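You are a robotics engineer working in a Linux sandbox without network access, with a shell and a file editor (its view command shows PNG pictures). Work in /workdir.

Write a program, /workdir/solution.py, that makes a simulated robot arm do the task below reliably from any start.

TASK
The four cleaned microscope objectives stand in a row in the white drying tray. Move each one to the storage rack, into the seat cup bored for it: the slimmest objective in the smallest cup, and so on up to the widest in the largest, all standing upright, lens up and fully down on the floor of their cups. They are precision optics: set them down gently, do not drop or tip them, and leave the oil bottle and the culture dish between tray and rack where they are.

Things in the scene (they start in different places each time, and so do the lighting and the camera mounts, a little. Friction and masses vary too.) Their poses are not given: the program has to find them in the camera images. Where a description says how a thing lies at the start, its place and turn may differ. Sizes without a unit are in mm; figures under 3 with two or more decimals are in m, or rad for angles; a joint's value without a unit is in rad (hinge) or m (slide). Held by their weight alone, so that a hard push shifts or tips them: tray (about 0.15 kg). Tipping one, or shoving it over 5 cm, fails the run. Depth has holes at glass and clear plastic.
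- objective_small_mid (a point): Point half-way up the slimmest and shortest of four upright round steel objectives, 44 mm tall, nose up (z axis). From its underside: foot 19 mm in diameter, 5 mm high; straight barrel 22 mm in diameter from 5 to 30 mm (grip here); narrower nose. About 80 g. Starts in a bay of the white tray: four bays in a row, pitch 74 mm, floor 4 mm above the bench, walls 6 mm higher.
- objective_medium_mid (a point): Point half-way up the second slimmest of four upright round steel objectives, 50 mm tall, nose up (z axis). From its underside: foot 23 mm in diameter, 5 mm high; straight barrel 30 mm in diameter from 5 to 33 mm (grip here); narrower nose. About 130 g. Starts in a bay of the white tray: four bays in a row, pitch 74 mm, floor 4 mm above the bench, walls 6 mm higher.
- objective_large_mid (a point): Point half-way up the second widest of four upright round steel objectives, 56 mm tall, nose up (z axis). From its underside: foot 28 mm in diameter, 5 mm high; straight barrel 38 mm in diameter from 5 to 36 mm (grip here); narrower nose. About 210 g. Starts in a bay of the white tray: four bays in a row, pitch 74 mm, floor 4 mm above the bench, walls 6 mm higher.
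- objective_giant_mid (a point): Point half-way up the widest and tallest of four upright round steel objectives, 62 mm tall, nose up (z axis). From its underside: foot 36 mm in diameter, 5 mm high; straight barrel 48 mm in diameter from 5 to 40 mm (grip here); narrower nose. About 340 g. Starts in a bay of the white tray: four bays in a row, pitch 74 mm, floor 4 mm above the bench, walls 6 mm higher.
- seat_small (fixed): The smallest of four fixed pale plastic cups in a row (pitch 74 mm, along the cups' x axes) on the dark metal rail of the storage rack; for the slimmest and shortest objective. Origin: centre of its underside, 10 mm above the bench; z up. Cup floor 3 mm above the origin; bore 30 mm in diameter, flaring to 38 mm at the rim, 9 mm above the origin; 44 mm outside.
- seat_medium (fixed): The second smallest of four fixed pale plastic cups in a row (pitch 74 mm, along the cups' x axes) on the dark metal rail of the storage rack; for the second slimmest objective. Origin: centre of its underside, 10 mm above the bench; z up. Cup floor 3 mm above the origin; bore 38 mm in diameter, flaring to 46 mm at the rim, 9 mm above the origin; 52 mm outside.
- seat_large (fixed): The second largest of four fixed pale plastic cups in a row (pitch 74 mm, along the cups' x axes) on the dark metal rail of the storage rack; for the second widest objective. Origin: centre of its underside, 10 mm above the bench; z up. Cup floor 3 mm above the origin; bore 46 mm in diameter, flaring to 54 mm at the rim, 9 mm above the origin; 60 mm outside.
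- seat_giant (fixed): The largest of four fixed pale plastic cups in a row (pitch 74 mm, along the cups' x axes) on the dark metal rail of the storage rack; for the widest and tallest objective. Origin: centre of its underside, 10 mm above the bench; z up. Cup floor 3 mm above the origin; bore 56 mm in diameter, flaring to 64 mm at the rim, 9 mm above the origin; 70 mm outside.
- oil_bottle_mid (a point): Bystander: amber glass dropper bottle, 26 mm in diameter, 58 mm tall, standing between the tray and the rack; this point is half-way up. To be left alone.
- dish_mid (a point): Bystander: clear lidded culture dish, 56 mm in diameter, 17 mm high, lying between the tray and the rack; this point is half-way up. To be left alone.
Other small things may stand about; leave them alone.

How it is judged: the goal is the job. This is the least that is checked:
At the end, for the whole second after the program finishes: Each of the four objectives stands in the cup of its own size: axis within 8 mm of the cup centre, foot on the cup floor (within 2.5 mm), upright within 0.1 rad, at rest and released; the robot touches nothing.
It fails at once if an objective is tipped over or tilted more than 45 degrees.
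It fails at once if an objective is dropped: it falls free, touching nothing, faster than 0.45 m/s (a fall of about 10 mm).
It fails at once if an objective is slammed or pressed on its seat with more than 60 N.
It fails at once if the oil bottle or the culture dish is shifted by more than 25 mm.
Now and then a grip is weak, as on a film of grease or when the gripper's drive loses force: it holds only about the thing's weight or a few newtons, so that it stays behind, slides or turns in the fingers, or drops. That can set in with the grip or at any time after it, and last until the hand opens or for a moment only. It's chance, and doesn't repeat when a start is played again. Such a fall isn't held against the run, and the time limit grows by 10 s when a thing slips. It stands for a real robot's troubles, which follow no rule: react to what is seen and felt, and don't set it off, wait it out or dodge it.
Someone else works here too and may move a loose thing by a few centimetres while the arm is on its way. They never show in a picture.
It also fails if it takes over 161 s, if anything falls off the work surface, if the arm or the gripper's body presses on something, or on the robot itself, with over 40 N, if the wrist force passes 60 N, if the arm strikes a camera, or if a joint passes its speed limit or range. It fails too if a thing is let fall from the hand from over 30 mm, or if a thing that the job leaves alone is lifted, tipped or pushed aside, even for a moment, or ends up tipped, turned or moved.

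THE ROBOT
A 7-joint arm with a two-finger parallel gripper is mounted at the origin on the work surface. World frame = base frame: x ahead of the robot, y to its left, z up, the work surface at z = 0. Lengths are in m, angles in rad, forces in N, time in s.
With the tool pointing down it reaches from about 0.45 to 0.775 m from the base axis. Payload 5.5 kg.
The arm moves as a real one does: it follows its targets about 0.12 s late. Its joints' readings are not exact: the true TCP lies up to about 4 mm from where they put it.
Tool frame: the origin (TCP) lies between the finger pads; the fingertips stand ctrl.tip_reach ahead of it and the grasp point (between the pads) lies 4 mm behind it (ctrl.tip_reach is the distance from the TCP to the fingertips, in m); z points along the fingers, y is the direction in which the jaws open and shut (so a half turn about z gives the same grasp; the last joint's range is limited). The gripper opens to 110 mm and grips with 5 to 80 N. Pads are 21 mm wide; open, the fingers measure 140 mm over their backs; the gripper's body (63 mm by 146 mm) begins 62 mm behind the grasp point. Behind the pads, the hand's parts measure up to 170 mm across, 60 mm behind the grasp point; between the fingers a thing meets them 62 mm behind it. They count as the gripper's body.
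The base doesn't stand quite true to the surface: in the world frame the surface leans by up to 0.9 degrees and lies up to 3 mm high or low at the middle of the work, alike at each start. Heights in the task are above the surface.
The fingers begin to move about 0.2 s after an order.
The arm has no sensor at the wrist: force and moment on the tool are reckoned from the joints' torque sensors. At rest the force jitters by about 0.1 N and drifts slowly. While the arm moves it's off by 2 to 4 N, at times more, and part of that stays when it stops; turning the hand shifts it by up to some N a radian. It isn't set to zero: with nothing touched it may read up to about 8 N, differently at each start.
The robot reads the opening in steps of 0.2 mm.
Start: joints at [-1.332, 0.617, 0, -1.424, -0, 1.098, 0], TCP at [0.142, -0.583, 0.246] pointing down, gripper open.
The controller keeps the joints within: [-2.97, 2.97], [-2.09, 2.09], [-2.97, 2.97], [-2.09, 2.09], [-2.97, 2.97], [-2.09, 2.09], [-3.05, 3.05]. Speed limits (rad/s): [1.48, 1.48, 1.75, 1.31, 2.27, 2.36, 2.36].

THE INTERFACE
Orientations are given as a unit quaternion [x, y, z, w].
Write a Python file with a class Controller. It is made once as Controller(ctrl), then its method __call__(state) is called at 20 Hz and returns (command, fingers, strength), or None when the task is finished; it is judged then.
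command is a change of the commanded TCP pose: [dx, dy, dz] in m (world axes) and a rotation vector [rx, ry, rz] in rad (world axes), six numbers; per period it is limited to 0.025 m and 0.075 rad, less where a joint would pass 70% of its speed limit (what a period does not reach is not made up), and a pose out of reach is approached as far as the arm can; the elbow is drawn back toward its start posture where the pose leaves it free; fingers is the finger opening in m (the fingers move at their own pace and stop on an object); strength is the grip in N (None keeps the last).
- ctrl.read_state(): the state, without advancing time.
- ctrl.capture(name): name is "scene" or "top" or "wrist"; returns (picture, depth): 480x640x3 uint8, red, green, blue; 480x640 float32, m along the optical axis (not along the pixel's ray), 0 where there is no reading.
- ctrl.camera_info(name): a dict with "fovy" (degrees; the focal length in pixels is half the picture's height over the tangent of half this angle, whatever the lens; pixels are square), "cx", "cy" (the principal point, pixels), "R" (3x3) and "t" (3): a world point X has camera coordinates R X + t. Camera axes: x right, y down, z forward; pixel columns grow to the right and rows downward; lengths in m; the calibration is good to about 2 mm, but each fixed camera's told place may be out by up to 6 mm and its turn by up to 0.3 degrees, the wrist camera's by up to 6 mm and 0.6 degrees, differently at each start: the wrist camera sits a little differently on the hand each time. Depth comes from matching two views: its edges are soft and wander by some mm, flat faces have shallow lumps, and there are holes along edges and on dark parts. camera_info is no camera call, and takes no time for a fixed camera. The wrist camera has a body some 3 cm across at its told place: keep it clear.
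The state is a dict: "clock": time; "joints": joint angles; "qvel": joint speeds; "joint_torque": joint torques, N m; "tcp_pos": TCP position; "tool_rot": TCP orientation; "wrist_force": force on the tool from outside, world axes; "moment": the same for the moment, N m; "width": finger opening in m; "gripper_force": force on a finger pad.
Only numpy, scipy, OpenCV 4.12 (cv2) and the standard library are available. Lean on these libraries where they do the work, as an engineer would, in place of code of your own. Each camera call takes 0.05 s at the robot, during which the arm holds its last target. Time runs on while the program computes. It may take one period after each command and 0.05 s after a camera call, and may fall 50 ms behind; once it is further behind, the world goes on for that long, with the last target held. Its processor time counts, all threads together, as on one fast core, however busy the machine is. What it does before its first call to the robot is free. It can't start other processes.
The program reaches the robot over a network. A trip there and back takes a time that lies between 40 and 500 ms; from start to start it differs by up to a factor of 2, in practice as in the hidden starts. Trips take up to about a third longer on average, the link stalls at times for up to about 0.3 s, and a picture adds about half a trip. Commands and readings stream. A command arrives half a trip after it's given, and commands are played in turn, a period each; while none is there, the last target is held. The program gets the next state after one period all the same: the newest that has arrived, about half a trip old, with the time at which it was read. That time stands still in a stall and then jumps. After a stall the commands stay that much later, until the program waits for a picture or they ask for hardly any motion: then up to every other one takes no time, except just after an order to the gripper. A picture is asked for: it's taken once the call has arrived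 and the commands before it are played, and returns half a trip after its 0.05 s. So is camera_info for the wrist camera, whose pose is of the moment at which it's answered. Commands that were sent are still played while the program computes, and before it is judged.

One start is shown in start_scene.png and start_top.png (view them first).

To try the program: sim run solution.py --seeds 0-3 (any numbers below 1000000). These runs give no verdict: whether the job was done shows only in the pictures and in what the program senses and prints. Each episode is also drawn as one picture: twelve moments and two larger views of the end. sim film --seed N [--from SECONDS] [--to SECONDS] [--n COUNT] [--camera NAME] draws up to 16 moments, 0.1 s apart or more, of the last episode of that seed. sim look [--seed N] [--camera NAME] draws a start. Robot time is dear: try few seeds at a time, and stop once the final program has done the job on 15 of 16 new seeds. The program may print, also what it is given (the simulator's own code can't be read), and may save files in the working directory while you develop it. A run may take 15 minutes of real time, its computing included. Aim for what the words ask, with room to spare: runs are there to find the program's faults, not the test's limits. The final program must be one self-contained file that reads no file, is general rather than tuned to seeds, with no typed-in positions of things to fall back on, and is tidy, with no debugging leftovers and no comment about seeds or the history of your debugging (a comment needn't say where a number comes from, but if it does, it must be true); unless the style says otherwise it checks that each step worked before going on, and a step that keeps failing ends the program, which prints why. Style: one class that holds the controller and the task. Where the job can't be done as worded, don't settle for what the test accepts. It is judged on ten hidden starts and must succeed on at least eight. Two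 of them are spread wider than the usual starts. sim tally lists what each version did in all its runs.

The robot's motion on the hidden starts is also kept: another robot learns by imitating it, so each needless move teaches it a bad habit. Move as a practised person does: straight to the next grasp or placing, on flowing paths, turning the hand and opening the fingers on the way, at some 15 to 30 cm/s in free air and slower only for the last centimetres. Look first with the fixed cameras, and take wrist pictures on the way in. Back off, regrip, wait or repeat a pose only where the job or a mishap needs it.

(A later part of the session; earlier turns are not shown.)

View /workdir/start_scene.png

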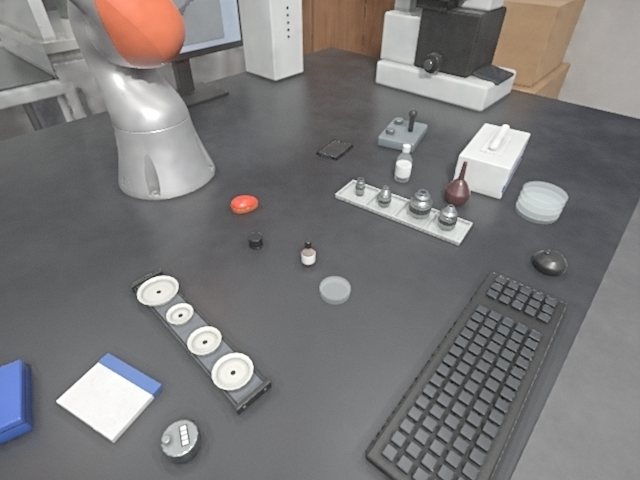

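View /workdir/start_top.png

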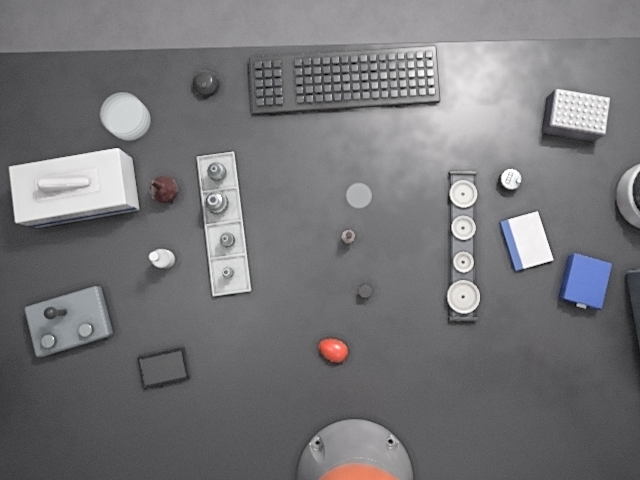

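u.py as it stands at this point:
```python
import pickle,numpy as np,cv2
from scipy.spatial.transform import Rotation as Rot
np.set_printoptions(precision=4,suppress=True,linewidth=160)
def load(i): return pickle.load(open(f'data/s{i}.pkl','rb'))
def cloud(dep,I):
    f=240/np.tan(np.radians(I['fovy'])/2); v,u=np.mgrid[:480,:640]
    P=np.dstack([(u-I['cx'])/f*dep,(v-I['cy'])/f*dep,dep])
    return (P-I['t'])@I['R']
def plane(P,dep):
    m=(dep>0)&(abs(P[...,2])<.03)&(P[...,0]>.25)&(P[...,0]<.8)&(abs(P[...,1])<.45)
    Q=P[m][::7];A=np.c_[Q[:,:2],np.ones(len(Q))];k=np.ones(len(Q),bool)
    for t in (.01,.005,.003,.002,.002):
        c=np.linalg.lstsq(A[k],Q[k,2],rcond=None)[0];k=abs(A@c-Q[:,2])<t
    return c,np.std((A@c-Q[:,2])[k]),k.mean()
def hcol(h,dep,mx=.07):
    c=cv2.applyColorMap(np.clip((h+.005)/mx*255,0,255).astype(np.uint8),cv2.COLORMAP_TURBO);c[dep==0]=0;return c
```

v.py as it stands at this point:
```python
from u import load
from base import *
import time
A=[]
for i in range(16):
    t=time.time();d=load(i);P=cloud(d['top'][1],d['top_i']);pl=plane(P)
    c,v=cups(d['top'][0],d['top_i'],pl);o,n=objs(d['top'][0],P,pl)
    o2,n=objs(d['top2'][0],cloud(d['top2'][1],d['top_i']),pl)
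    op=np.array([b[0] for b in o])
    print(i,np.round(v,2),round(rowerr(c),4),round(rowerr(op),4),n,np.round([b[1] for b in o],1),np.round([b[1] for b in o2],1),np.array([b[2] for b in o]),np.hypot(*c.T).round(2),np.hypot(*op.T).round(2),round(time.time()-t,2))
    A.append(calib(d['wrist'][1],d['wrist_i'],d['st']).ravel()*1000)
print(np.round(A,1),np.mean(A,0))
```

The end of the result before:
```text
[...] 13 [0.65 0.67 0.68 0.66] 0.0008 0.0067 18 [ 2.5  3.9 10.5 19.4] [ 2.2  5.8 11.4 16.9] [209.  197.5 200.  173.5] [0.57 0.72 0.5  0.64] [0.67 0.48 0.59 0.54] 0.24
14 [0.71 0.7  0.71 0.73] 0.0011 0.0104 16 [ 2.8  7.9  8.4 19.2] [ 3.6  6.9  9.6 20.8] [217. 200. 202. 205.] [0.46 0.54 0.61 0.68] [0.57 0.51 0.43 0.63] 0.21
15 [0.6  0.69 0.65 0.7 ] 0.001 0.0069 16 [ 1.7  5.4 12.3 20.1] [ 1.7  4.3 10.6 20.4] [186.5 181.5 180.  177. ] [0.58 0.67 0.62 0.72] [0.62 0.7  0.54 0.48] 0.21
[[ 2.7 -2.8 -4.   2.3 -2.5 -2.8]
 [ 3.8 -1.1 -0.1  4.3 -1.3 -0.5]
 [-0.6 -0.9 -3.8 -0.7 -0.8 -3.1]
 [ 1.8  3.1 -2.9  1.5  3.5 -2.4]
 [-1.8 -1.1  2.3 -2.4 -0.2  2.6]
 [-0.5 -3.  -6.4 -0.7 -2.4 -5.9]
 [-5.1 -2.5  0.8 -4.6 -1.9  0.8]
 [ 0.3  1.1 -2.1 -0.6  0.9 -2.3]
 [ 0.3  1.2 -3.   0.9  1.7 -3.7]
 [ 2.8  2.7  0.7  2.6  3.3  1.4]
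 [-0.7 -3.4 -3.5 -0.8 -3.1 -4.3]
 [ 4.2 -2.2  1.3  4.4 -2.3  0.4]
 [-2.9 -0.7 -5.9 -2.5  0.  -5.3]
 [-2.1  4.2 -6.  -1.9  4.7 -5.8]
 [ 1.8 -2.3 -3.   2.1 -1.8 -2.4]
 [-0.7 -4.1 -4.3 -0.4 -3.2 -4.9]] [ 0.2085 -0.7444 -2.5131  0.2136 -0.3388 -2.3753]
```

```bash
cd /workdir; cat > p2body.py <<'E'
import pickle,time
def down(y): return Rot.from_euler('z',y)*Rot.from_euler('y',np.pi)
class Controller:
    def __init__(s,c): s.c=c;s.g=s.run();s.w=.11;s.log=[];s.pics=[];s.tag=''
    def __call__(s,st):
        s.st=st;r=next(s.g,None);s.log.append((s.tag,st,s.p.copy(),s.w))
        if r is None: pickle.dump((s.log,s.pics,s.off,s.pl),open('data/q.pkl','wb'))
        return r
    def go(s,p,R,T):
        p0,R0=s.p.copy(),s.R;rv=(R*R0.inv()).as_rotvec();n=int(T*20);u=np.linspace(0,1,n+1);u=u*u*(3-2*u)
        for d in np.diff(u):
            s.p=s.p+(p-p0)*d;yield np.r_[(p-p0)*d,rv*d],s.w,25
        s.R=R
    def wait(s,n):
        for _ in range(n): yield np.zeros(6),s.w,25
    def pic(s,tag,k):
        im,dep=s.c.capture('wrist');st=s.c.read_state();I=s.c.camera_info('wrist');I=dict(I)
        I['t']=I['t']+I['R']@s.R.apply(s.off);s.pics.append((tag,k,im,dep,I,st));return im,cloud(dep,I)
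    def run(s):
        s.p=s.st['tcp_pos'].copy();s.R=Rot.from_quat(s.st['tool_rot'])
        im,dep=s.c.capture('top');I=s.c.camera_info('top');P=cloud(dep,I);s.pl=pl=plane(P)
        C,_=cups(im,I,pl);O,_=objs(im,P,pl)
        s.off=calib(s.c.capture('wrist')[1],s.c.camera_info('wrist'),s.st).mean(0)
        for k in range(4):
            s.tag='to';s.w=2*RAD[k]+.025;R=down(0)
            if k==0: yield from s.go(np.r_[.5,-.2,.22],down(-.4),2.5)
            yield from s.go(np.r_[O[k][0],.10],R,2.5);yield from s.wait(10)
            im,P=s.pic('obj',k);Q=P[(np.linalg.norm(P[...,:2]-O[k][0],axis=2)<.036)&(P[...,2]<.075)]
            top=np.percentile(Q[:,2],99);xy=Q[Q[:,2]>top-.003,:2].mean(0);print(k,xy-O[k][0],top-H[k])
            s.tag='down';yield from s.go(np.r_[xy,.08],R,.5);yield from s.go(np.r_[xy,top-H[k]+.018],R,.8);yield from s.wait(4)
            s.tag='close';s.w=0;yield from s.wait(20);s.pic('held',k)
            s.tag='lift';yield from s.go(np.r_[xy,.11],R,.8);yield from s.go(np.r_[C[k],.11],R,2.2);yield from s.go(np.r_[C[k],.07],R,.6);yield from s.wait(10)
            im,P=s.pic('cup',k)
            s.tag='back';yield from s.go(np.r_[C[k],.11],R,.6);yield from s.go(np.r_[xy,.11],R,2.2);yield from s.go(np.r_[xy,top-H[k]+.026],R,1)
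            s.tag='touch';f=[]
            for i in range(28):
                s.p[2]-=.0005;yield np.r_[0,0,-.0005,0,0,0],0,25
                f.append(s.st['wrist_force'][2])
                if i>6 and f[-1]>f[6]+6:break
            yield from s.wait(10);s.tag='open';s.w=2*RAD[k]+.025;yield from s.wait(15);yield from s.go(np.r_[xy,.11],R,.8)
E
cat base.py p2body.py > probe2.py; sim run probe2.py --seeds 0; cat > v.py <<'E'
from u import *
log,pics,off,pl=pickle.load(open('data/q.pkl','rb'))
n=0
for i,(t,st,p,w) in enumerate(log):
    if i>len(log)-335 and t!='back' or (i<420 and t=='touch'): print(t,round(st['clock'],3),round(p[2]*1000,1),np.round((st['tcp_pos']-p)*1000,1),st['wrist_force'].round(1),round(st['width']*1000,1),round(st['gripper_force'],1))
cv2.imwrite('pics/a.png',np.vstack([np.hstack([p[2][:,:,::-1] for p in pics[3*k:3*k+3]]) for k in range(4)]))
E
python3 v.py
```

View /workdir/pics/a.png

```text
seed 0: ran (73.03 s, 0.19 s of it while the program computed)
  peaks (forces smoothed over 0.04 s; joint_speed as a share of its limit): {'wrist_N': 53.81, 'joint_speed': 0.42}
  printed:
    0 [-0.00013098 -0.00334485] 0.0010982986424181856
    1 [-0.00663179  0.0037436 ] 0.0009329321790083264
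    2 [-0.00494588 -0.00445605] 0.000895326450485269
    3 [-0.00362508  0.00171997] 0.0012972375344691006
seed 0 drawn, picture: /workdir/pics/film_17_0.png
1 run
touch 16.967 26.6 [-0.1 -0.  10.5] [-4.6 -1.4 -7.1] 21.5 25.0
touch 17.025 26.1 [-0.1 -0.   6.8] [-4.2 -0.5 -5.3] 21.5 25.0
touch 17.067 25.6 [-0.1 -0.   5. ] [-3.7  0.6 -5.3] 21.5 25.0
touch 17.125 25.1 [-0.1 -0.1  3.4] [-4.1  0.3 -4.8] 21.5 25.0
touch 17.167 24.6 [-0.1 -0.   3. ] [-4.3  0.3 -5. ] 21.5 25.0
touch 17.217 24.1 [-0.1 -0.   2.8] [-4.3  0.6 -5.1] 21.5 25.0
touch 17.275 23.6 [-0.  -0.   2.6] [-3.9 -0.1 -5.4] 21.5 25.0
touch 17.317 23.1 [-0.  -0.   2.6] [-4.3 -0.1 -5.4] 21.5 25.0
touch 17.375 22.6 [-0.  -0.   2.5] [-4.1 -0.6 -5.5] 21.5 25.0
touch 17.408 22.1 [-0.  -0.   2.7] [-3.9 -1.1 -5.6] 21.5 25.0
touch 17.467 21.6 [-0.  -0.   2.6] [-4.6 -2.  -5.8] 21.5 25.0
touch 17.517 21.1 [-0.  -0.   2.6] [-4.8 -2.2 -6.3] 21.5 25.0
touch 17.567 20.6 [-0.  -0.   2.6] [-4.9 -1.9 -7.4] 21.5 25.0
touch 17.617 20.1 [-0.  -0.   2.6] [-5.3 -1.9 -7.6] 21.5 25.0
touch 17.667 19.6 [-0.  -0.   2.6] [-5.8 -2.1 -7.5] 21.5 25.0
touch 17.725 19.1 [-0.  -0.   2.5] [-5.7 -0.8 -7.6] 21.5 25.0
touch 17.767 18.6 [-0.  -0.   2.6] [-6.1 -0.7 -7.4] 21.5 25.0
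touch 17.817 18.1 [-0.  -0.   2.6] [-6.  -0.2 -6.9] 21.5 25.0
touch 17.867 17.6 [-0.  -0.   2.6] [-5.9 -0.2 -7.2] 21.5 25.0
touch 17.917 17.1 [-0.  -0.   2.6] [-5.4  0.1 -7.3] 21.5 25.0
touch 17.967 16.6 [-0.  -0.   2.6] [-4.9 -0.3 -6.7] 21.5 25.0
touch 18.017 16.6 [0.  0.  2.2] [-7.8 -1.4 11.5] 21.5 25.0
touch 18.067 16.6 [0.2 0.1 2. ] [-10.   -2.1  25.5] 21.5 25.0
touch 18.117 16.6 [0.3 0.2 1.9] [-12.8  -3.8  39.1] 21.5 25.0
touch 18.167 16.6 [0.5 0.3 1.7] [-10.9  -2.1  42. ] 21.5 25.1
touch 18.225 16.6 [0.6 0.3 1.5] [-13.1  -4.6  45.5] 21.5 25.1
touch 18.275 16.6 [0.7 0.3 1.4] [-12.6  -4.1  44. ] 21.5 25.1
touch 18.308 16.6 [0.7 0.3 1.4] [-13.   -4.4  45.3] 21.5 25.1
touch 18.375 16.6 [0.7 0.3 1.4] [-13.3  -4.4  45.6] 21.5 25.1
touch 18.375 16.6 [0.7 0.3 1.4] [-13.3  -4.4  45.6] 21.5 25.1
touch 18.375 16.6 [0.7 0.3 1.4] [-13.3  -4.4  45.6] 21.5 25.1
open 54.492 108.9 [ 14.7   3.7 -23.3] [-4.7  0.  -6. ] 63.0 0.0
open 54.55 110.0 [ 14.7   3.7 -16. ] [-5.1  0.2 -5.9] 63.0 0.0
to 54.592 110.0 [ 14.6   3.7 -10.8] [-4.3  0.4 -6. ] 63.0 0.0
to 54.642 110.0 [14.1  3.5 -5.8] [-4.1  0.4 -4.5] 63.0 0.0
to 54.692 109.9 [13.2  3.4 -2.3] [-4.2  0.4 -5.3] 63.0 0.0
to 54.75 109.8 [12.1  3.1 -0.1] [-4.7  1.  -5.8] 63.0 0.0
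to 54.792 109.7 [10.8  2.8  0.6] [-4.7  0.8 -5.9] 63.0 0.0
to 54.842 109.6 [9.4 2.6 1.1] [-4.9  1.  -6. ] 63.0 0.0
to 54.892 109.5 [8.1 2.3 1.3] [-5.7  1.7 -6.1] 68.0 0.0
to 54.942 109.3 [6.8 2.  1.4] [-6.6  1.8 -5.9] 71.3 0.0
to 54.992 109.1 [5.7 1.8 1.5] [-7.   1.6 -7.2] 72.5 0.0
to 55.05 109.0 [4.8 1.6 1.6] [-5.9  1.6 -7. ] 72.8 0.0
to 55.092 108.8 [3.5 1.4 1.7] [-6.   0.6 -6.6] 73.0 0.0
to 55.142 108.5 [2.5 1.2 1.8] [-5.7  0.3 -6.6] 73.0 0.0
to 55.192 108.3 [1.5 1.  1.8] [-5.3  0.5 -6.3] 73.0 0.0
to 55.242 108.1 [0.6 0.8 1.9] [-5.8  0.9 -6.3] 73.0 0.0
to 55.283 107.8 [-0.7  0.5  2. ] [-5.3  1.9 -6.5] 73.0 0.0
to 55.342 107.6 [-0.9  0.5  2. ] [-4.6  2.  -5.6] 73.0 0.0
to 55.392 107.3 [-1.6  0.4  2. ] [-4.9  2.  -5.6] 73.0 0.0
to 55.442 107.0 [-2.2  0.2  2.1] [-4.2  1.4 -6.3] 73.0 0.0
to 55.492 106.8 [-2.8  0.1  2.1] [-5.6  0.5 -5.8] 73.0 0.0
to 55.542 106.5 [-3.3  0.   2.2] [-5.4 -0.3 -4.8] 73.0 0.0
to 55.592 106.2 [-3.7 -0.1  2.2] [-4.6  0.4 -6.7] 73.0 0.0
to 55.633 105.9 [-4.7 -0.3  2.3] [-4.7 -1.  -5.2] 73.0 0.0
to 55.7 105.6 [-3.7 -0.1  2.2] [-5.9 -1.7 -5.4] 73.0 0.0
to 55.742 105.3 [-4.6 -0.3  2.3] [-5.5 -1.2 -4.9] 73.0 0.0
to 55.792 105.0 [-4.8 -0.3  2.3] [-5.8 -1.1 -5.8] 73.0 0.0
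to 55.842 104.7 [-4.9 -0.3  2.3] [-5.4  0.4 -6.1] 73.0 0.0
to 55.9 104.4 [-4.2 -0.2  2.2] [-5.4  1.2 -6.4] 73.0 0.0
to 55.942 104.1 [-5.  -0.3  2.3] [-5.9 -0.2 -7.3] 73.0 0.0
to 55.992 103.8 [-4.9 -0.3  2.3] [-4.9 -0.4 -5.1] 73.0 0.0
to 56.042 103.5 [-4.8 -0.3  2.3] [-4.6 -0.2 -6.3] 73.0 0.0
to 56.092 103.2 [-4.6 -0.2  2.2] [-4.6 -0.8 -6.9] 73.0 0.0
to 56.142 103.0 [-4.3 -0.2  2.2] [-5.6 -0.4 -7.4] 73.0 0.0
to 56.2 102.7 [-3.3  0.   2.2] [-6.3 -1.1 -8.1] 73.0 0.0
to 56.242 102.4 [-3.6 -0.   2.2] [-5.3 -0.2 -6.7] 73.0 0.0
to 56.292 102.2 [-3.1  0.   2.2] [-4.9  0.4 -6.5] 73.0 0.0
to 56.342 101.9 [-2.6  0.1  2.1] [-5.4 -0.5 -6. ] 73.0 0.0
to 56.383 101.7 [-2.7  0.1  2.1] [-3.8  0.3 -6.3] 73.0 0.0
to 56.442 101.5 [-1.4  0.4  2. ] [-4.2  0.1 -5.9] 73.0 0.0
to 56.492 101.2 [-0.7  0.5  2. ] [-3.7 -0.6 -4.6] 73.0 0.0
to 56.542 101.0 [0.  0.7 1.9] [-4.   1.  -3.9] 73.0 0.0
to 56.592 100.9 [0.9 0.8 1.9] [-4.2  1.  -3.4] 73.0 0.0
to 56.65 100.7 [2.3 1.1 1.8] [-6.2  1.1 -4.1] 73.0 0.0
to 56.692 100.5 [2.7 1.2 1.8] [-5.2  1.4 -4.4] 73.0 0.0
to 56.75 100.4 [4.2 1.5 1.6] [-5.7  0.9 -5.1] 73.0 0.0
to 56.792 100.3 [4.8 1.6 1.6] [-6.1  1.1 -4.5] 73.0 0.0
to 56.842 100.2 [5.9 1.9 1.5] [-6.  -0.1 -5. ] 73.0 0.0
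to 56.892 100.1 [7.1 2.1 1.4] [-7.3 -0.7 -4.7] 73.0 0.0
to 56.95 100.0 [8.7 2.4 1.3] [-5.6 -0.2 -4.5] 73.0 0.0
to 56.992 100.0 [9.7 2.6 1.3] [-5.8  0.2 -4.5] 73.0 0.0
to 57.042 100.0 [11.1  2.9  1.2] [-5.7  1.  -4.4] 73.0 0.0
to 57.092 100.0 [12.4  3.1  1.1] [-6.1  0.5 -4.4] 73.0 0.0
to 57.142 100.0 [13.3  3.3  1. ] [-5.2  0.2 -4. ] 73.0 0.0
to 57.2 100.0 [14.   3.5  1. ] [-5.   0.  -4.3] 73.0 0.0
to 57.242 100.0 [14.3  3.5  1. ] [-5.5  0.4 -4.3] 73.0 0.0
to 57.292 100.0 [14.5  3.6  1. ] [-5.4  0.5 -4.2] 73.0 0.0
to 57.35 100.0 [14.5  3.6  1. ] [-5.7  0.4 -4.3] 73.0 0.0
to 57.4 100.0 [14.6  3.6  1. ] [-5.6  0.4 -4.6] 73.0 0.0
to 57.45 100.0 [14.6  3.6  1. ] [-5.5  0.6 -4.2] 73.0 0.0
to 57.5 100.0 [14.6  3.6  1. ] [-5.6  0.5 -4.5] 73.0 0.0
to 57.542 100.0 [14.6  3.6  1. ] [-5.6  0.4 -4.3] 73.0 0.0
down 57.6 99.4 [14.7  3.6  1.5] [-5.5  0.4 -4.4] 73.0 0.0
down 57.825 97.9 [15.   3.4  3. ] [-5.6  0.5 -4.2] 73.0 0.0
down 57.883 95.7 [15.4  3.3  5.3] [-5.5  0.5 -4. ] 73.0 0.0
down 57.933 93.0 [15.8  3.1  7.7] [-5.2  0.7 -4.1] 73.0 0.0
down 57.975 90.0 [16.3  2.9 10.1] [-4.8  1.3 -4.6] 73.0 0.0
down 58.033 87.0 [16.5  2.7 11.4] [-4.8  1.8 -3.8] 73.0 0.0
down 58.075 84.3 [16.7  2.6 12.4] [-5.   1.9 -3.6] 73.0 0.0
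down 58.125 82.1 [16.7  2.7 12.1] [-4.7  0.9 -3.3] 73.0 0.0
down 58.175 80.6 [16.4  2.8 10.9] [-5.9 -0.3 -4.3] 73.0 0.0
down 58.225 80.0 [16.   2.9  8.7] [-5.1 -0.6 -4. ] 73.0 0.0
down 58.275 79.3 [15.5  3.2  6.9] [-5.9 -0.5 -3.5] 73.0 0.0
down 58.325 77.4 [15.1  3.3  6.7] [-5.6  1.  -4.7] 73.0 0.0
down 58.383 74.4 [14.8  3.5  7.9] [-4.2  0.5 -4.5] 73.0 0.0
down 58.425 70.5 [14.7  3.5 10.9] [-4.   0.7 -4.2] 73.0 0.0
down 58.475 65.9 [14.6  3.6 14.4] [-3.8  0.6 -3.4] 73.0 0.0
down 58.525 60.8 [14.7  3.6 17.7] [-3.5  1.8 -2.7] 73.0 0.0
down 58.575 55.3 [14.7  3.6 20.6] [-3.5  1.9 -4.1] 73.0 0.0
down 58.625 49.6 [14.7  3.6 22.8] [-4.5  1.1 -4.6] 73.0 0.0
down 58.675 44.0 [14.7  3.6 24.2] [-4.3  0.4 -3.6] 73.0 0.0
down 58.733 38.5 [14.7  3.6 24. ] [-4.4  1.2 -5.5] 73.0 0.0
down 58.775 33.4 [14.7  3.6 24.8] [-3.6  1.3 -6.2] 73.0 0.0
down 58.825 28.8 [14.7  3.6 23.9] [-4.1  3.1 -5.8] 73.0 0.0
down 58.875 24.9 [14.6  3.6 22.2] [-5.6  2.2 -6.6] 73.0 0.0
down 58.925 21.9 [14.6  3.6 19.8] [-5.4  2.1 -5.7] 73.0 0.0
down 58.975 20.0 [14.6  3.6 16.6] [-4.6 -0.1 -4.7] 73.0 0.0
down 59.025 19.3 [14.6  3.6 12.6] [-3.8 -0.2 -4.9] 73.0 0.0
down 59.075 19.3 [14.5  3.6  8.5] [-3.2 -0.1 -5.6] 73.0 0.0
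down 59.125 19.3 [14.5  3.6  5.3] [-4.1  0.1 -6.4] 73.0 0.0
down 59.175 19.3 [14.5  3.6  3.1] [-4.8  0.8 -6. ] 73.0 0.0
down 59.225 19.3 [14.5  3.6  1.9] [-4.1  0.  -6.1] 73.0 0.0
close 59.275 19.3 [14.5  3.6  1.3] [-4.3  0.5 -5.2] 73.0 0.0
close 59.325 19.3 [14.5  3.6  1.1] [-3.9  0.6 -5.8] 73.0 0.0
close 59.375 19.3 [14.6  3.6  1. ] [-3.9  0.7 -5.6] 73.0 0.0
close 59.425 19.3 [14.6  3.6  1. ] [-3.9  0.6 -5.7] 73.0 0.0
close 59.475 19.3 [14.6  3.6  1. ] [-3.8  0.7 -5.6] 73.0 0.0
close 59.525 19.3 [14.6  3.6  1. ] [-3.9  0.7 -5.6] 73.0 0.0
close 59.575 19.3 [14.6  3.6  1. ] [-3.8  0.6 -5.5] 66.1 0.0
close 59.625 19.3 [14.6  3.5  0.9] [-3.9  0.3 -5.9] 50.1 0.2
close 59.675 19.3 [14.5  3.6  0.9] [-3.9  0.3 -5.8] 45.6 24.3
close 59.725 19.3 [14.5  3.6  0.9] [-3.9  1.  -5.9] 45.6 24.3
close 59.775 19.3 [14.5  3.6  0.9] [-4.1  0.9 -6. ] 45.6 24.3
close 59.825 19.3 [14.5  3.6  0.9] [-4.1  1.  -5.8] 45.6 24.3
close 59.875 19.3 [14.5  3.6  0.9] [-3.9  0.9 -6. ] 45.6 24.3
close 59.933 19.3 [14.5  3.6  0.9] [-4.   0.8 -6. ] 45.6 24.3
close 59.975 19.3 [14.5  3.6  0.9] [-3.9  1.  -5.9] 45.6 24.3
close 60.025 19.3 [14.8  3.6  1. ] [-20.   -2.3   2.1] 40.7 20.4
close 60.075 19.3 [14.7  3.5  1. ] [-3.2 -0.3 -5.1] 39.4 21.5
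close 60.133 19.3 [14.7  3.5  1. ] [-3.  -0.2 -5.1] 39.4 21.4
close 60.175 19.3 [14.7  3.5  1. ] [-3.2 -0.1 -5. ] 39.4 21.4
close 60.225 19.3 [14.7  3.5  1. ] [-3.  -0.2 -5. ] 39.4 21.4
lift 60.283 20.3 [14.7  3.5 -0. ] [-3.2 -0.1 -4.9] 39.4 21.4
lift 60.5 23.2 [14.7  3.5 -2.9] [-3.2 -0.1 -5. ] 39.4 21.4
lift 60.55 27.7 [14.7  3.5 -7.3] [-3.1 -0.3 -5.5] 39.4 21.4
lift 60.6 33.5 [ 14.6   3.5 -13. ] [ -3.4  -0.  -11.3] 39.4 21.4
lift 60.65 40.3 [ 14.4   3.5 -18.9] [ -3.9  -0.6 -11.6] 39.4 21.3
lift 60.708 48.0 [ 14.3   3.5 -23.6] [ -4.2  -0.8 -12. ] 39.4 21.3
lift 60.75 56.2 [ 14.3   3.5 -28.5] [ -2.9  -0.8 -11.9] 39.4 21.3
lift 60.8 64.6 [ 14.3   3.5 -31.8] [ -2.8   0.2 -13.3] 39.4 21.3
lift 60.85 73.1 [ 14.4   3.5 -33.9] [ -3.9  -1.5 -11.6] 39.4 21.3
lift 60.9 81.3 [ 14.4   3.5 -34.9] [ -2.9  -0.1 -10. ] 39.4 21.3
lift 60.958 89.0 [ 14.5   3.5 -33.4] [-2.7 -0.9 -9.3] 39.4 21.3
lift 61.008 95.8 [ 14.5   3.6 -32.1] [-1.5 -0.7 -9.9] 39.4 21.3
lift 61.05 101.6 [ 14.5   3.6 -31. ] [ -3.6   0.  -10.4] 39.4 21.3
lift 61.1 106.1 [ 14.6   3.6 -27.3] [ -4.3  -0.  -10.9] 39.4 21.3
lift 61.15 109.0 [ 14.6   3.6 -22.5] [-4.2 -0.1 -9.1] 39.4 21.3
lift 61.192 110.0 [ 14.6   3.6 -17.7] [ -4.    1.2 -11.3] 39.4 21.3
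lift 61.25 110.0 [ 14.6   4.2 -10.5] [-3.3  0.7 -9.8] 39.4 21.3
lift 61.292 110.0 [14.6  6.  -6.4] [-3.7 -0.8 -8.5] 39.4 21.3
lift 61.358 110.0 [14.5  8.9 -2. ] [-3.3  2.4 -6.4] 39.4 21.3
lift 61.4 110.0 [14.4 12.6 -0.6] [-4.3  2.4 -7.6] 39.4 21.3
lift 61.45 110.0 [14.1 17.   0.2] [-4.9  2.8 -8.5] 39.4 21.3
lift 61.508 110.0 [13.9 21.   0.6] [ -5.    3.  -10.2] 39.4 21.3
lift 61.55 110.0 [13.7 25.6  0.6] [-5.7  3.4 -9.9] 39.4 21.3
lift 61.608 110.0 [13.6 29.   0.7] [ -5.4   4.1 -11.2] 39.4 21.3
lift 61.65 110.0 [13.4 33.6  0.7] [ -4.    3.4 -10.4] 39.4 21.3
lift 61.7 110.0 [13.3 37.2  0.8] [ -5.8   1.7 -11.6] 39.4 21.3
lift 61.708 110.0 [13.  46.   0.8] [ -5.2   2.2 -12. ] 39.4 21.3
lift 61.792 110.0 [13.1 45.1  0.8] [-4.4  2.5 -9.6] 39.4 21.3
lift 61.85 110.0 [13.1 48.6  0.8] [ -1.9   3.1 -11.4] 39.4 21.3
lift 61.9 110.0 [12.8 54.4  0.8] [ -3.7   5.1 -10.5] 39.4 21.3
lift 61.958 110.0 [12.7 57.4  0.8] [ -3.3   4.1 -11. ] 39.4 21.3
lift 62.0 110.0 [12.5 62.1  0.8] [-2.5  2.7 -9.4] 39.4 21.3
lift 62.058 110.0 [12.6 62.9  0.8] [-3.5  1.2 -7.9] 39.4 21.3
lift 62.1 110.0 [12.5 66.9  0.8] [-3.6  2.  -9.3] 39.4 21.3
lift 62.158 110.0 [12.5 66.8  0.8] [ -5.    2.4 -10.2] 39.4 21.3
lift 62.2 110.0 [12.4 70.3  0.8] [ -6.1   1.6 -10.4] 39.4 21.3
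lift 62.25 110.0 [12.4 71.5  0.8] [-4.3  0.6 -9.7] 39.4 21.3
lift 62.3 110.0 [12.4 72.5  0.8] [-4.5  2.4 -9.5] 39.4 21.3
lift 62.358 110.0 [12.4 71.   0.8] [-4.3  1.6 -9. ] 39.4 21.3
lift 62.4 110.0 [12.3 73.5  0.8] [-5.1  1.3 -9.4] 39.4 21.3
lift 62.45 110.0 [12.3 73.6  0.8] [-3.4  1.9 -9.5] 39.4 21.3
lift 62.508 110.0 [12.4 71.1  0.8] [-4.8  1.1 -8.9] 39.4 21.3
lift 62.55 110.0 [12.4 72.8  0.8] [ -4.6   1.7 -10.9] 39.4 21.3
lift 62.6 110.0 [12.4 72.1  0.8] [-3.9  1.  -9.7] 39.4 21.3
lift 62.658 110.0 [12.6 68.7  0.8] [-3.3  0.8 -8.9] 39.4 21.3
lift 62.7 110.0 [12.5 69.6  0.8] [ -3.9  -0.4 -10. ] 39.4 21.3
lift 62.75 110.0 [12.5 67.9  0.8] [ -4.2   1.6 -12.2] 39.4 21.3
lift 62.8 110.0 [12.6 66.   0.8] [ -3.3   2.  -10.1] 39.4 21.3
lift 62.85 110.0 [12.7 63.7  0.8] [ -4.2   2.2 -10.3] 39.4 21.3
lift 62.9 110.0 [12.7 61.2  0.8] [-4.4  2.1 -6.9] 39.4 21.3
lift 62.95 110.0 [12.8 58.3  0.8] [-4.4  0.9 -9.7] 39.4 21.3
lift 63.0 110.0 [12.9 55.2  0.8] [-3.7  0.9 -9.6] 39.4 21.3
lift 63.05 110.0 [13.  51.8  0.8] [-4.6 -0.4 -7.5] 39.4 21.3
lift 63.1 110.0 [13.1 48.1  0.8] [-3.2 -0.  -6.9] 39.4 21.3
lift 63.15 110.0 [13.2 44.1  0.8] [-4.1 -0.1 -8.7] 39.4 21.3
lift 63.208 110.0 [13.4 38.3  0.8] [-4.2  0.7 -9.5] 39.4 21.3
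lift 63.25 110.0 [13.5 35.2  0.8] [ -4.4   0.6 -11.3] 39.4 21.3
lift 63.308 110.0 [13.7 29.1  0.8] [-3.1  1.3 -9.7] 39.4 21.3
lift 63.35 110.0 [13.8 25.2  0.8] [-3.8  1.4 -9. ] 39.4 21.3
lift 63.408 110.0 [14.  18.8  0.8] [-5.1 -0.5 -9. ] 39.4 21.3
lift 63.45 109.2 [14.1 14.6  1.6] [-4.9  0.9 -9.7] 39.4 21.3
lift 63.5 107.0 [14.2 10.4  3.7] [ -4.6  -1.9 -10.2] 39.4 21.3
lift 63.55 103.8 [14.3  7.3  7. ] [-4.9 -0.9 -9.8] 39.4 21.3
lift 63.608 99.6 [14.4  5.1 11.1] [-3.7 -1.4 -9.5] 39.4 21.3
lift 63.65 95.0 [14.5  4.3 15.5] [-4.5 -1.1 -8.8] 39.4 21.3
lift 63.7 90.0 [14.5  3.9 19.5] [-4.2 -1.1 -8. ] 39.4 21.3
lift 63.758 85.0 [14.6  3.7 22.1] [-4.6 -0.5 -8.2] 39.4 21.3
lift 63.8 80.4 [14.6  3.6 24.2] [-3.9 -0.3 -8.8] 39.4 21.3
lift 63.858 76.3 [14.6  3.6 23.8] [-3.7  0.4 -8.3] 39.4 21.3
lift 63.9 73.0 [14.6  3.6 23.5] [-2.7  0.5 -8.6] 39.4 21.3
lift 63.95 70.8 [14.5  3.6 20.9] [-2.7  0.7 -8.3] 39.4 21.3
lift 64.0 70.0 [14.5  3.6 17. ] [-3.4 -0.5 -9.8] 39.4 21.3
lift 64.05 70.0 [14.5  3.6 12.4] [-3.9  0.1 -9. ] 39.4 21.3
lift 64.1 70.0 [14.4  3.6  8.4] [-5.1 -0.5 -9.8] 39.4 21.3
lift 64.158 70.0 [14.4  3.7  4.7] [-6.4  0.2 -9. ] 39.4 21.3
lift 64.208 70.0 [14.3  3.7  2.6] [-5.4 -0.4 -9. ] 39.4 21.3
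lift 64.258 70.0 [14.4  3.7  1.5] [-5.7 -0.6 -8.4] 39.4 21.3
lift 64.3 70.0 [14.4  3.6  1.1] [-5.7 -0.8 -7.6] 39.4 21.3
lift 64.35 70.0 [14.4  3.6  0.9] [-5.8 -0.7 -7. ] 39.4 21.3
lift 64.4 70.0 [14.4  3.6  0.8] [-5.6 -0.9 -6.8] 39.4 21.3
lift 64.458 70.0 [14.5  3.6  0.8] [-5.7 -1.  -6.6] 39.4 21.3
lift 64.5 70.0 [14.5  3.6  0.8] [-5.7 -0.8 -6.7] 39.4 21.3
touch 68.525 26.8 [14.5  3.5 20.6] [-5.  -0.3 -9.7] 39.4 21.3
touch 68.575 26.3 [14.4  3.5 16.1] [-4.3 -0.9 -9.3] 39.4 21.3
touch 68.625 25.8 [14.4  3.5 12.3] [-4.8 -0.4 -9.5] 39.4 21.3
touch 68.675 25.3 [14.4  3.5  9.1] [ -4.8  -1.  -10. ] 39.4 21.3
touch 68.733 24.8 [14.4  3.5  6.4] [ -4.9   0.5 -10. ] 39.4 21.3
touch 68.783 24.3 [14.4  3.5  5.2] [ -5.4   1.8 -10.1] 39.4 21.3
touch 68.833 23.8 [14.4  3.5  4.7] [-5.7  1.7 -9.7] 39.4 21.3
touch 68.883 23.3 [14.4  3.5  4.4] [-6.1  1.7 -9. ] 39.4 21.3
touch 68.925 22.8 [14.4  3.5  4.5] [-5.9  1.6 -8.8] 39.4 21.3
touch 68.975 22.3 [14.5  3.5  4.4] [-5.4  1.8 -9.3] 39.4 21.3
touch 69.025 21.8 [14.5  3.5  4.4] [-5.1  2.1 -9.5] 39.4 21.3
touch 69.075 21.3 [14.5  3.5  4.4] [-5.4  1.2 -9.3] 39.4 21.3
touch 69.125 20.8 [14.5  3.5  4.4] [-5.4  1.5 -9.4] 39.4 21.3
touch 69.175 20.3 [14.5  3.5  4.4] [-4.9  1.2 -9.5] 39.4 21.3
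touch 69.225 19.8 [14.5  3.5  4.4] [-4.8  0.5 -9.6] 39.4 21.3
touch 69.275 19.3 [14.5  3.5  4.4] [-5.   1.2 -9.1] 39.4 21.3
touch 69.325 18.8 [14.5  3.5  4.4] [-5.3  1.  -9.4] 39.4 21.3
touch 69.375 18.3 [14.5  3.5  4.4] [-5.7  1.5 -9.5] 39.4 21.3
touch 69.425 17.8 [14.5  3.5  4.4] [ -5.4   1.7 -10. ] 39.4 21.3
touch 69.475 17.3 [14.5  3.5  4.4] [ -5.1   1.2 -10.5] 39.4 21.3
touch 69.525 16.8 [14.5  3.5  4.4] [ -5.    0.8 -10.9] 39.4 21.3
touch 69.575 16.3 [14.5  3.5  4.4] [ -4.5   0.2 -10.9] 39.4 21.3
touch 69.633 16.3 [14.5  3.5  3.9] [-6.  -0.5  0.3] 39.4 21.1
touch 69.675 16.3 [14.7  3.5  3.8] [-6.8 -2.5  7.6] 39.2 20.5
touch 69.725 16.3 [14.8  3.5  3.6] [-8.  -3.2 16.2] 39.2 20.1
touch 69.783 16.3 [15.   3.6  3.3] [-7.5 -2.9 20.3] 39.1 20.1
touch 69.825 16.3 [15.2  3.6  3.1] [-5.8 -3.5 22.6] 38.7 20.3
touch 69.875 16.3 [15.4  3.6  2.7] [-4.7 -4.  25.7] 38.4 20.4
touch 69.925 16.3 [15.5  3.6  2.5] [-3.2 -4.4 24.9] 38.1 20.6
touch 69.975 16.3 [15.6  3.6  2.4] [-2.9 -3.9 23.6] 37.9 20.7
touch 70.025 16.3 [15.7  3.5  2.3] [-3.3 -4.3 25.4] 37.7 20.6
touch 70.075 16.3 [15.7  3.5  2.3] [-3.3 -4.4 25.6] 37.7 20.5
open 70.125 16.3 [15.7  3.5  2.3] [-3.3 -4.3 25.6] 37.7 20.5
open 70.167 16.3 [15.7  3.5  2.3] [-3.3 -4.3 25.8] 37.7 20.5
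open 70.225 16.3 [15.7  3.5  2.3] [-3.3 -4.4 25.7] 37.7 20.5
open 70.275 16.3 [15.7  3.5  2.3] [-3.4 -4.3 25.7] 37.7 20.5
open 70.325 16.3 [15.7  3.6  2.3] [-3.4 -4.4 25.7] 37.7 20.5
open 70.383 16.3 [15.7  3.5  2.3] [-3.3 -4.4 25.8] 37.7 20.5
open 70.425 16.3 [15.2  3.6  1.7] [-4.8  1.6 -6.5] 44.6 0.0
open 70.475 16.3 [14.7  3.6  1.1] [-3.5  2.3 -6.5] 60.1 0.0
open 70.533 16.3 [14.6  3.6  1. ] [-3.2  2.8 -5.6] 69.3 0.2
open 70.575 16.3 [14.6  3.6  1. ] [-3.1  2.9 -4.8] 71.5 0.4
open 70.633 16.3 [14.6  3.7  1. ] [-3.2  2.9 -4.9] 72.5 0.4
open 70.675 16.3 [14.6  3.7  1. ] [-3.   2.8 -4.9] 72.8 0.4
open 70.725 16.3 [14.6  3.7  1. ] [-3.3  2.7 -4.9] 73.0 0.4
open 70.775 16.3 [14.6  3.7  1. ] [-3.3  2.8 -4.9] 73.0 0.4
open 70.833 16.3 [14.6  3.7  1. ] [-3.3  2.8 -4.9] 73.0 0.4
open 70.875 17.3 [14.6  3.7 -0. ] [-3.2  2.7 -4.8] 73.0 0.4
open 70.925 20.3 [14.6  3.7 -3. ] [-3.2  2.8 -4.7] 73.0 0.4
open 70.975 24.9 [14.6  3.7 -7.6] [-3.2  2.8 -5.2] 73.0 0.4
open 71.025 30.9 [ 14.6   3.6 -13.4] [-2.9  1.9 -6.7] 73.0 0.0
open 71.075 38.0 [ 14.5   3.6 -19.4] [-2.8  1.3 -7.7] 73.0 0.0
open 71.125 45.9 [ 14.4   3.5 -24.8] [-3.2  1.7 -8.2] 73.0 0.0
open 71.175 54.4 [ 14.4   3.5 -29.3] [-4.2  1.5 -7.7] 73.0 0.0
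open 71.225 63.1 [ 14.4   3.5 -32.7] [-4.8 -0.4 -7.9] 73.0 0.0
open 71.275 71.9 [ 14.5   3.6 -34.9] [-4.7  0.1 -6.9] 73.0 0.0
open 71.333 80.4 [ 14.5   3.6 -34.6] [-3.6  0.3 -6.1] 73.0 0.0
open 71.383 88.3 [ 14.6   3.6 -34.4] [-3.7  0.3 -6.2] 73.0 0.0
open 71.433 95.4 [ 14.6   3.6 -33. ] [-2.7 -0.2 -6.6] 73.0 0.0
open 71.475 101.4 [ 14.7   3.6 -31.9] [-4.3 -0.2 -7. ] 73.0 0.0
open 71.525 106.0 [ 14.7   3.7 -28.1] [-3.8  1.5 -6.5] 73.0 0.0
open 71.575 108.9 [ 14.7   3.7 -23.1] [-5.   1.5 -6.1] 73.0 0.0
open 71.625 110.0 [ 14.7   3.7 -17. ] [-4.9  0.1 -6.5] 73.0 0.0
open 71.675 110.0 [ 14.7   3.7 -10.7] [-3.8  0.3 -6.6] 73.0 0.0
```

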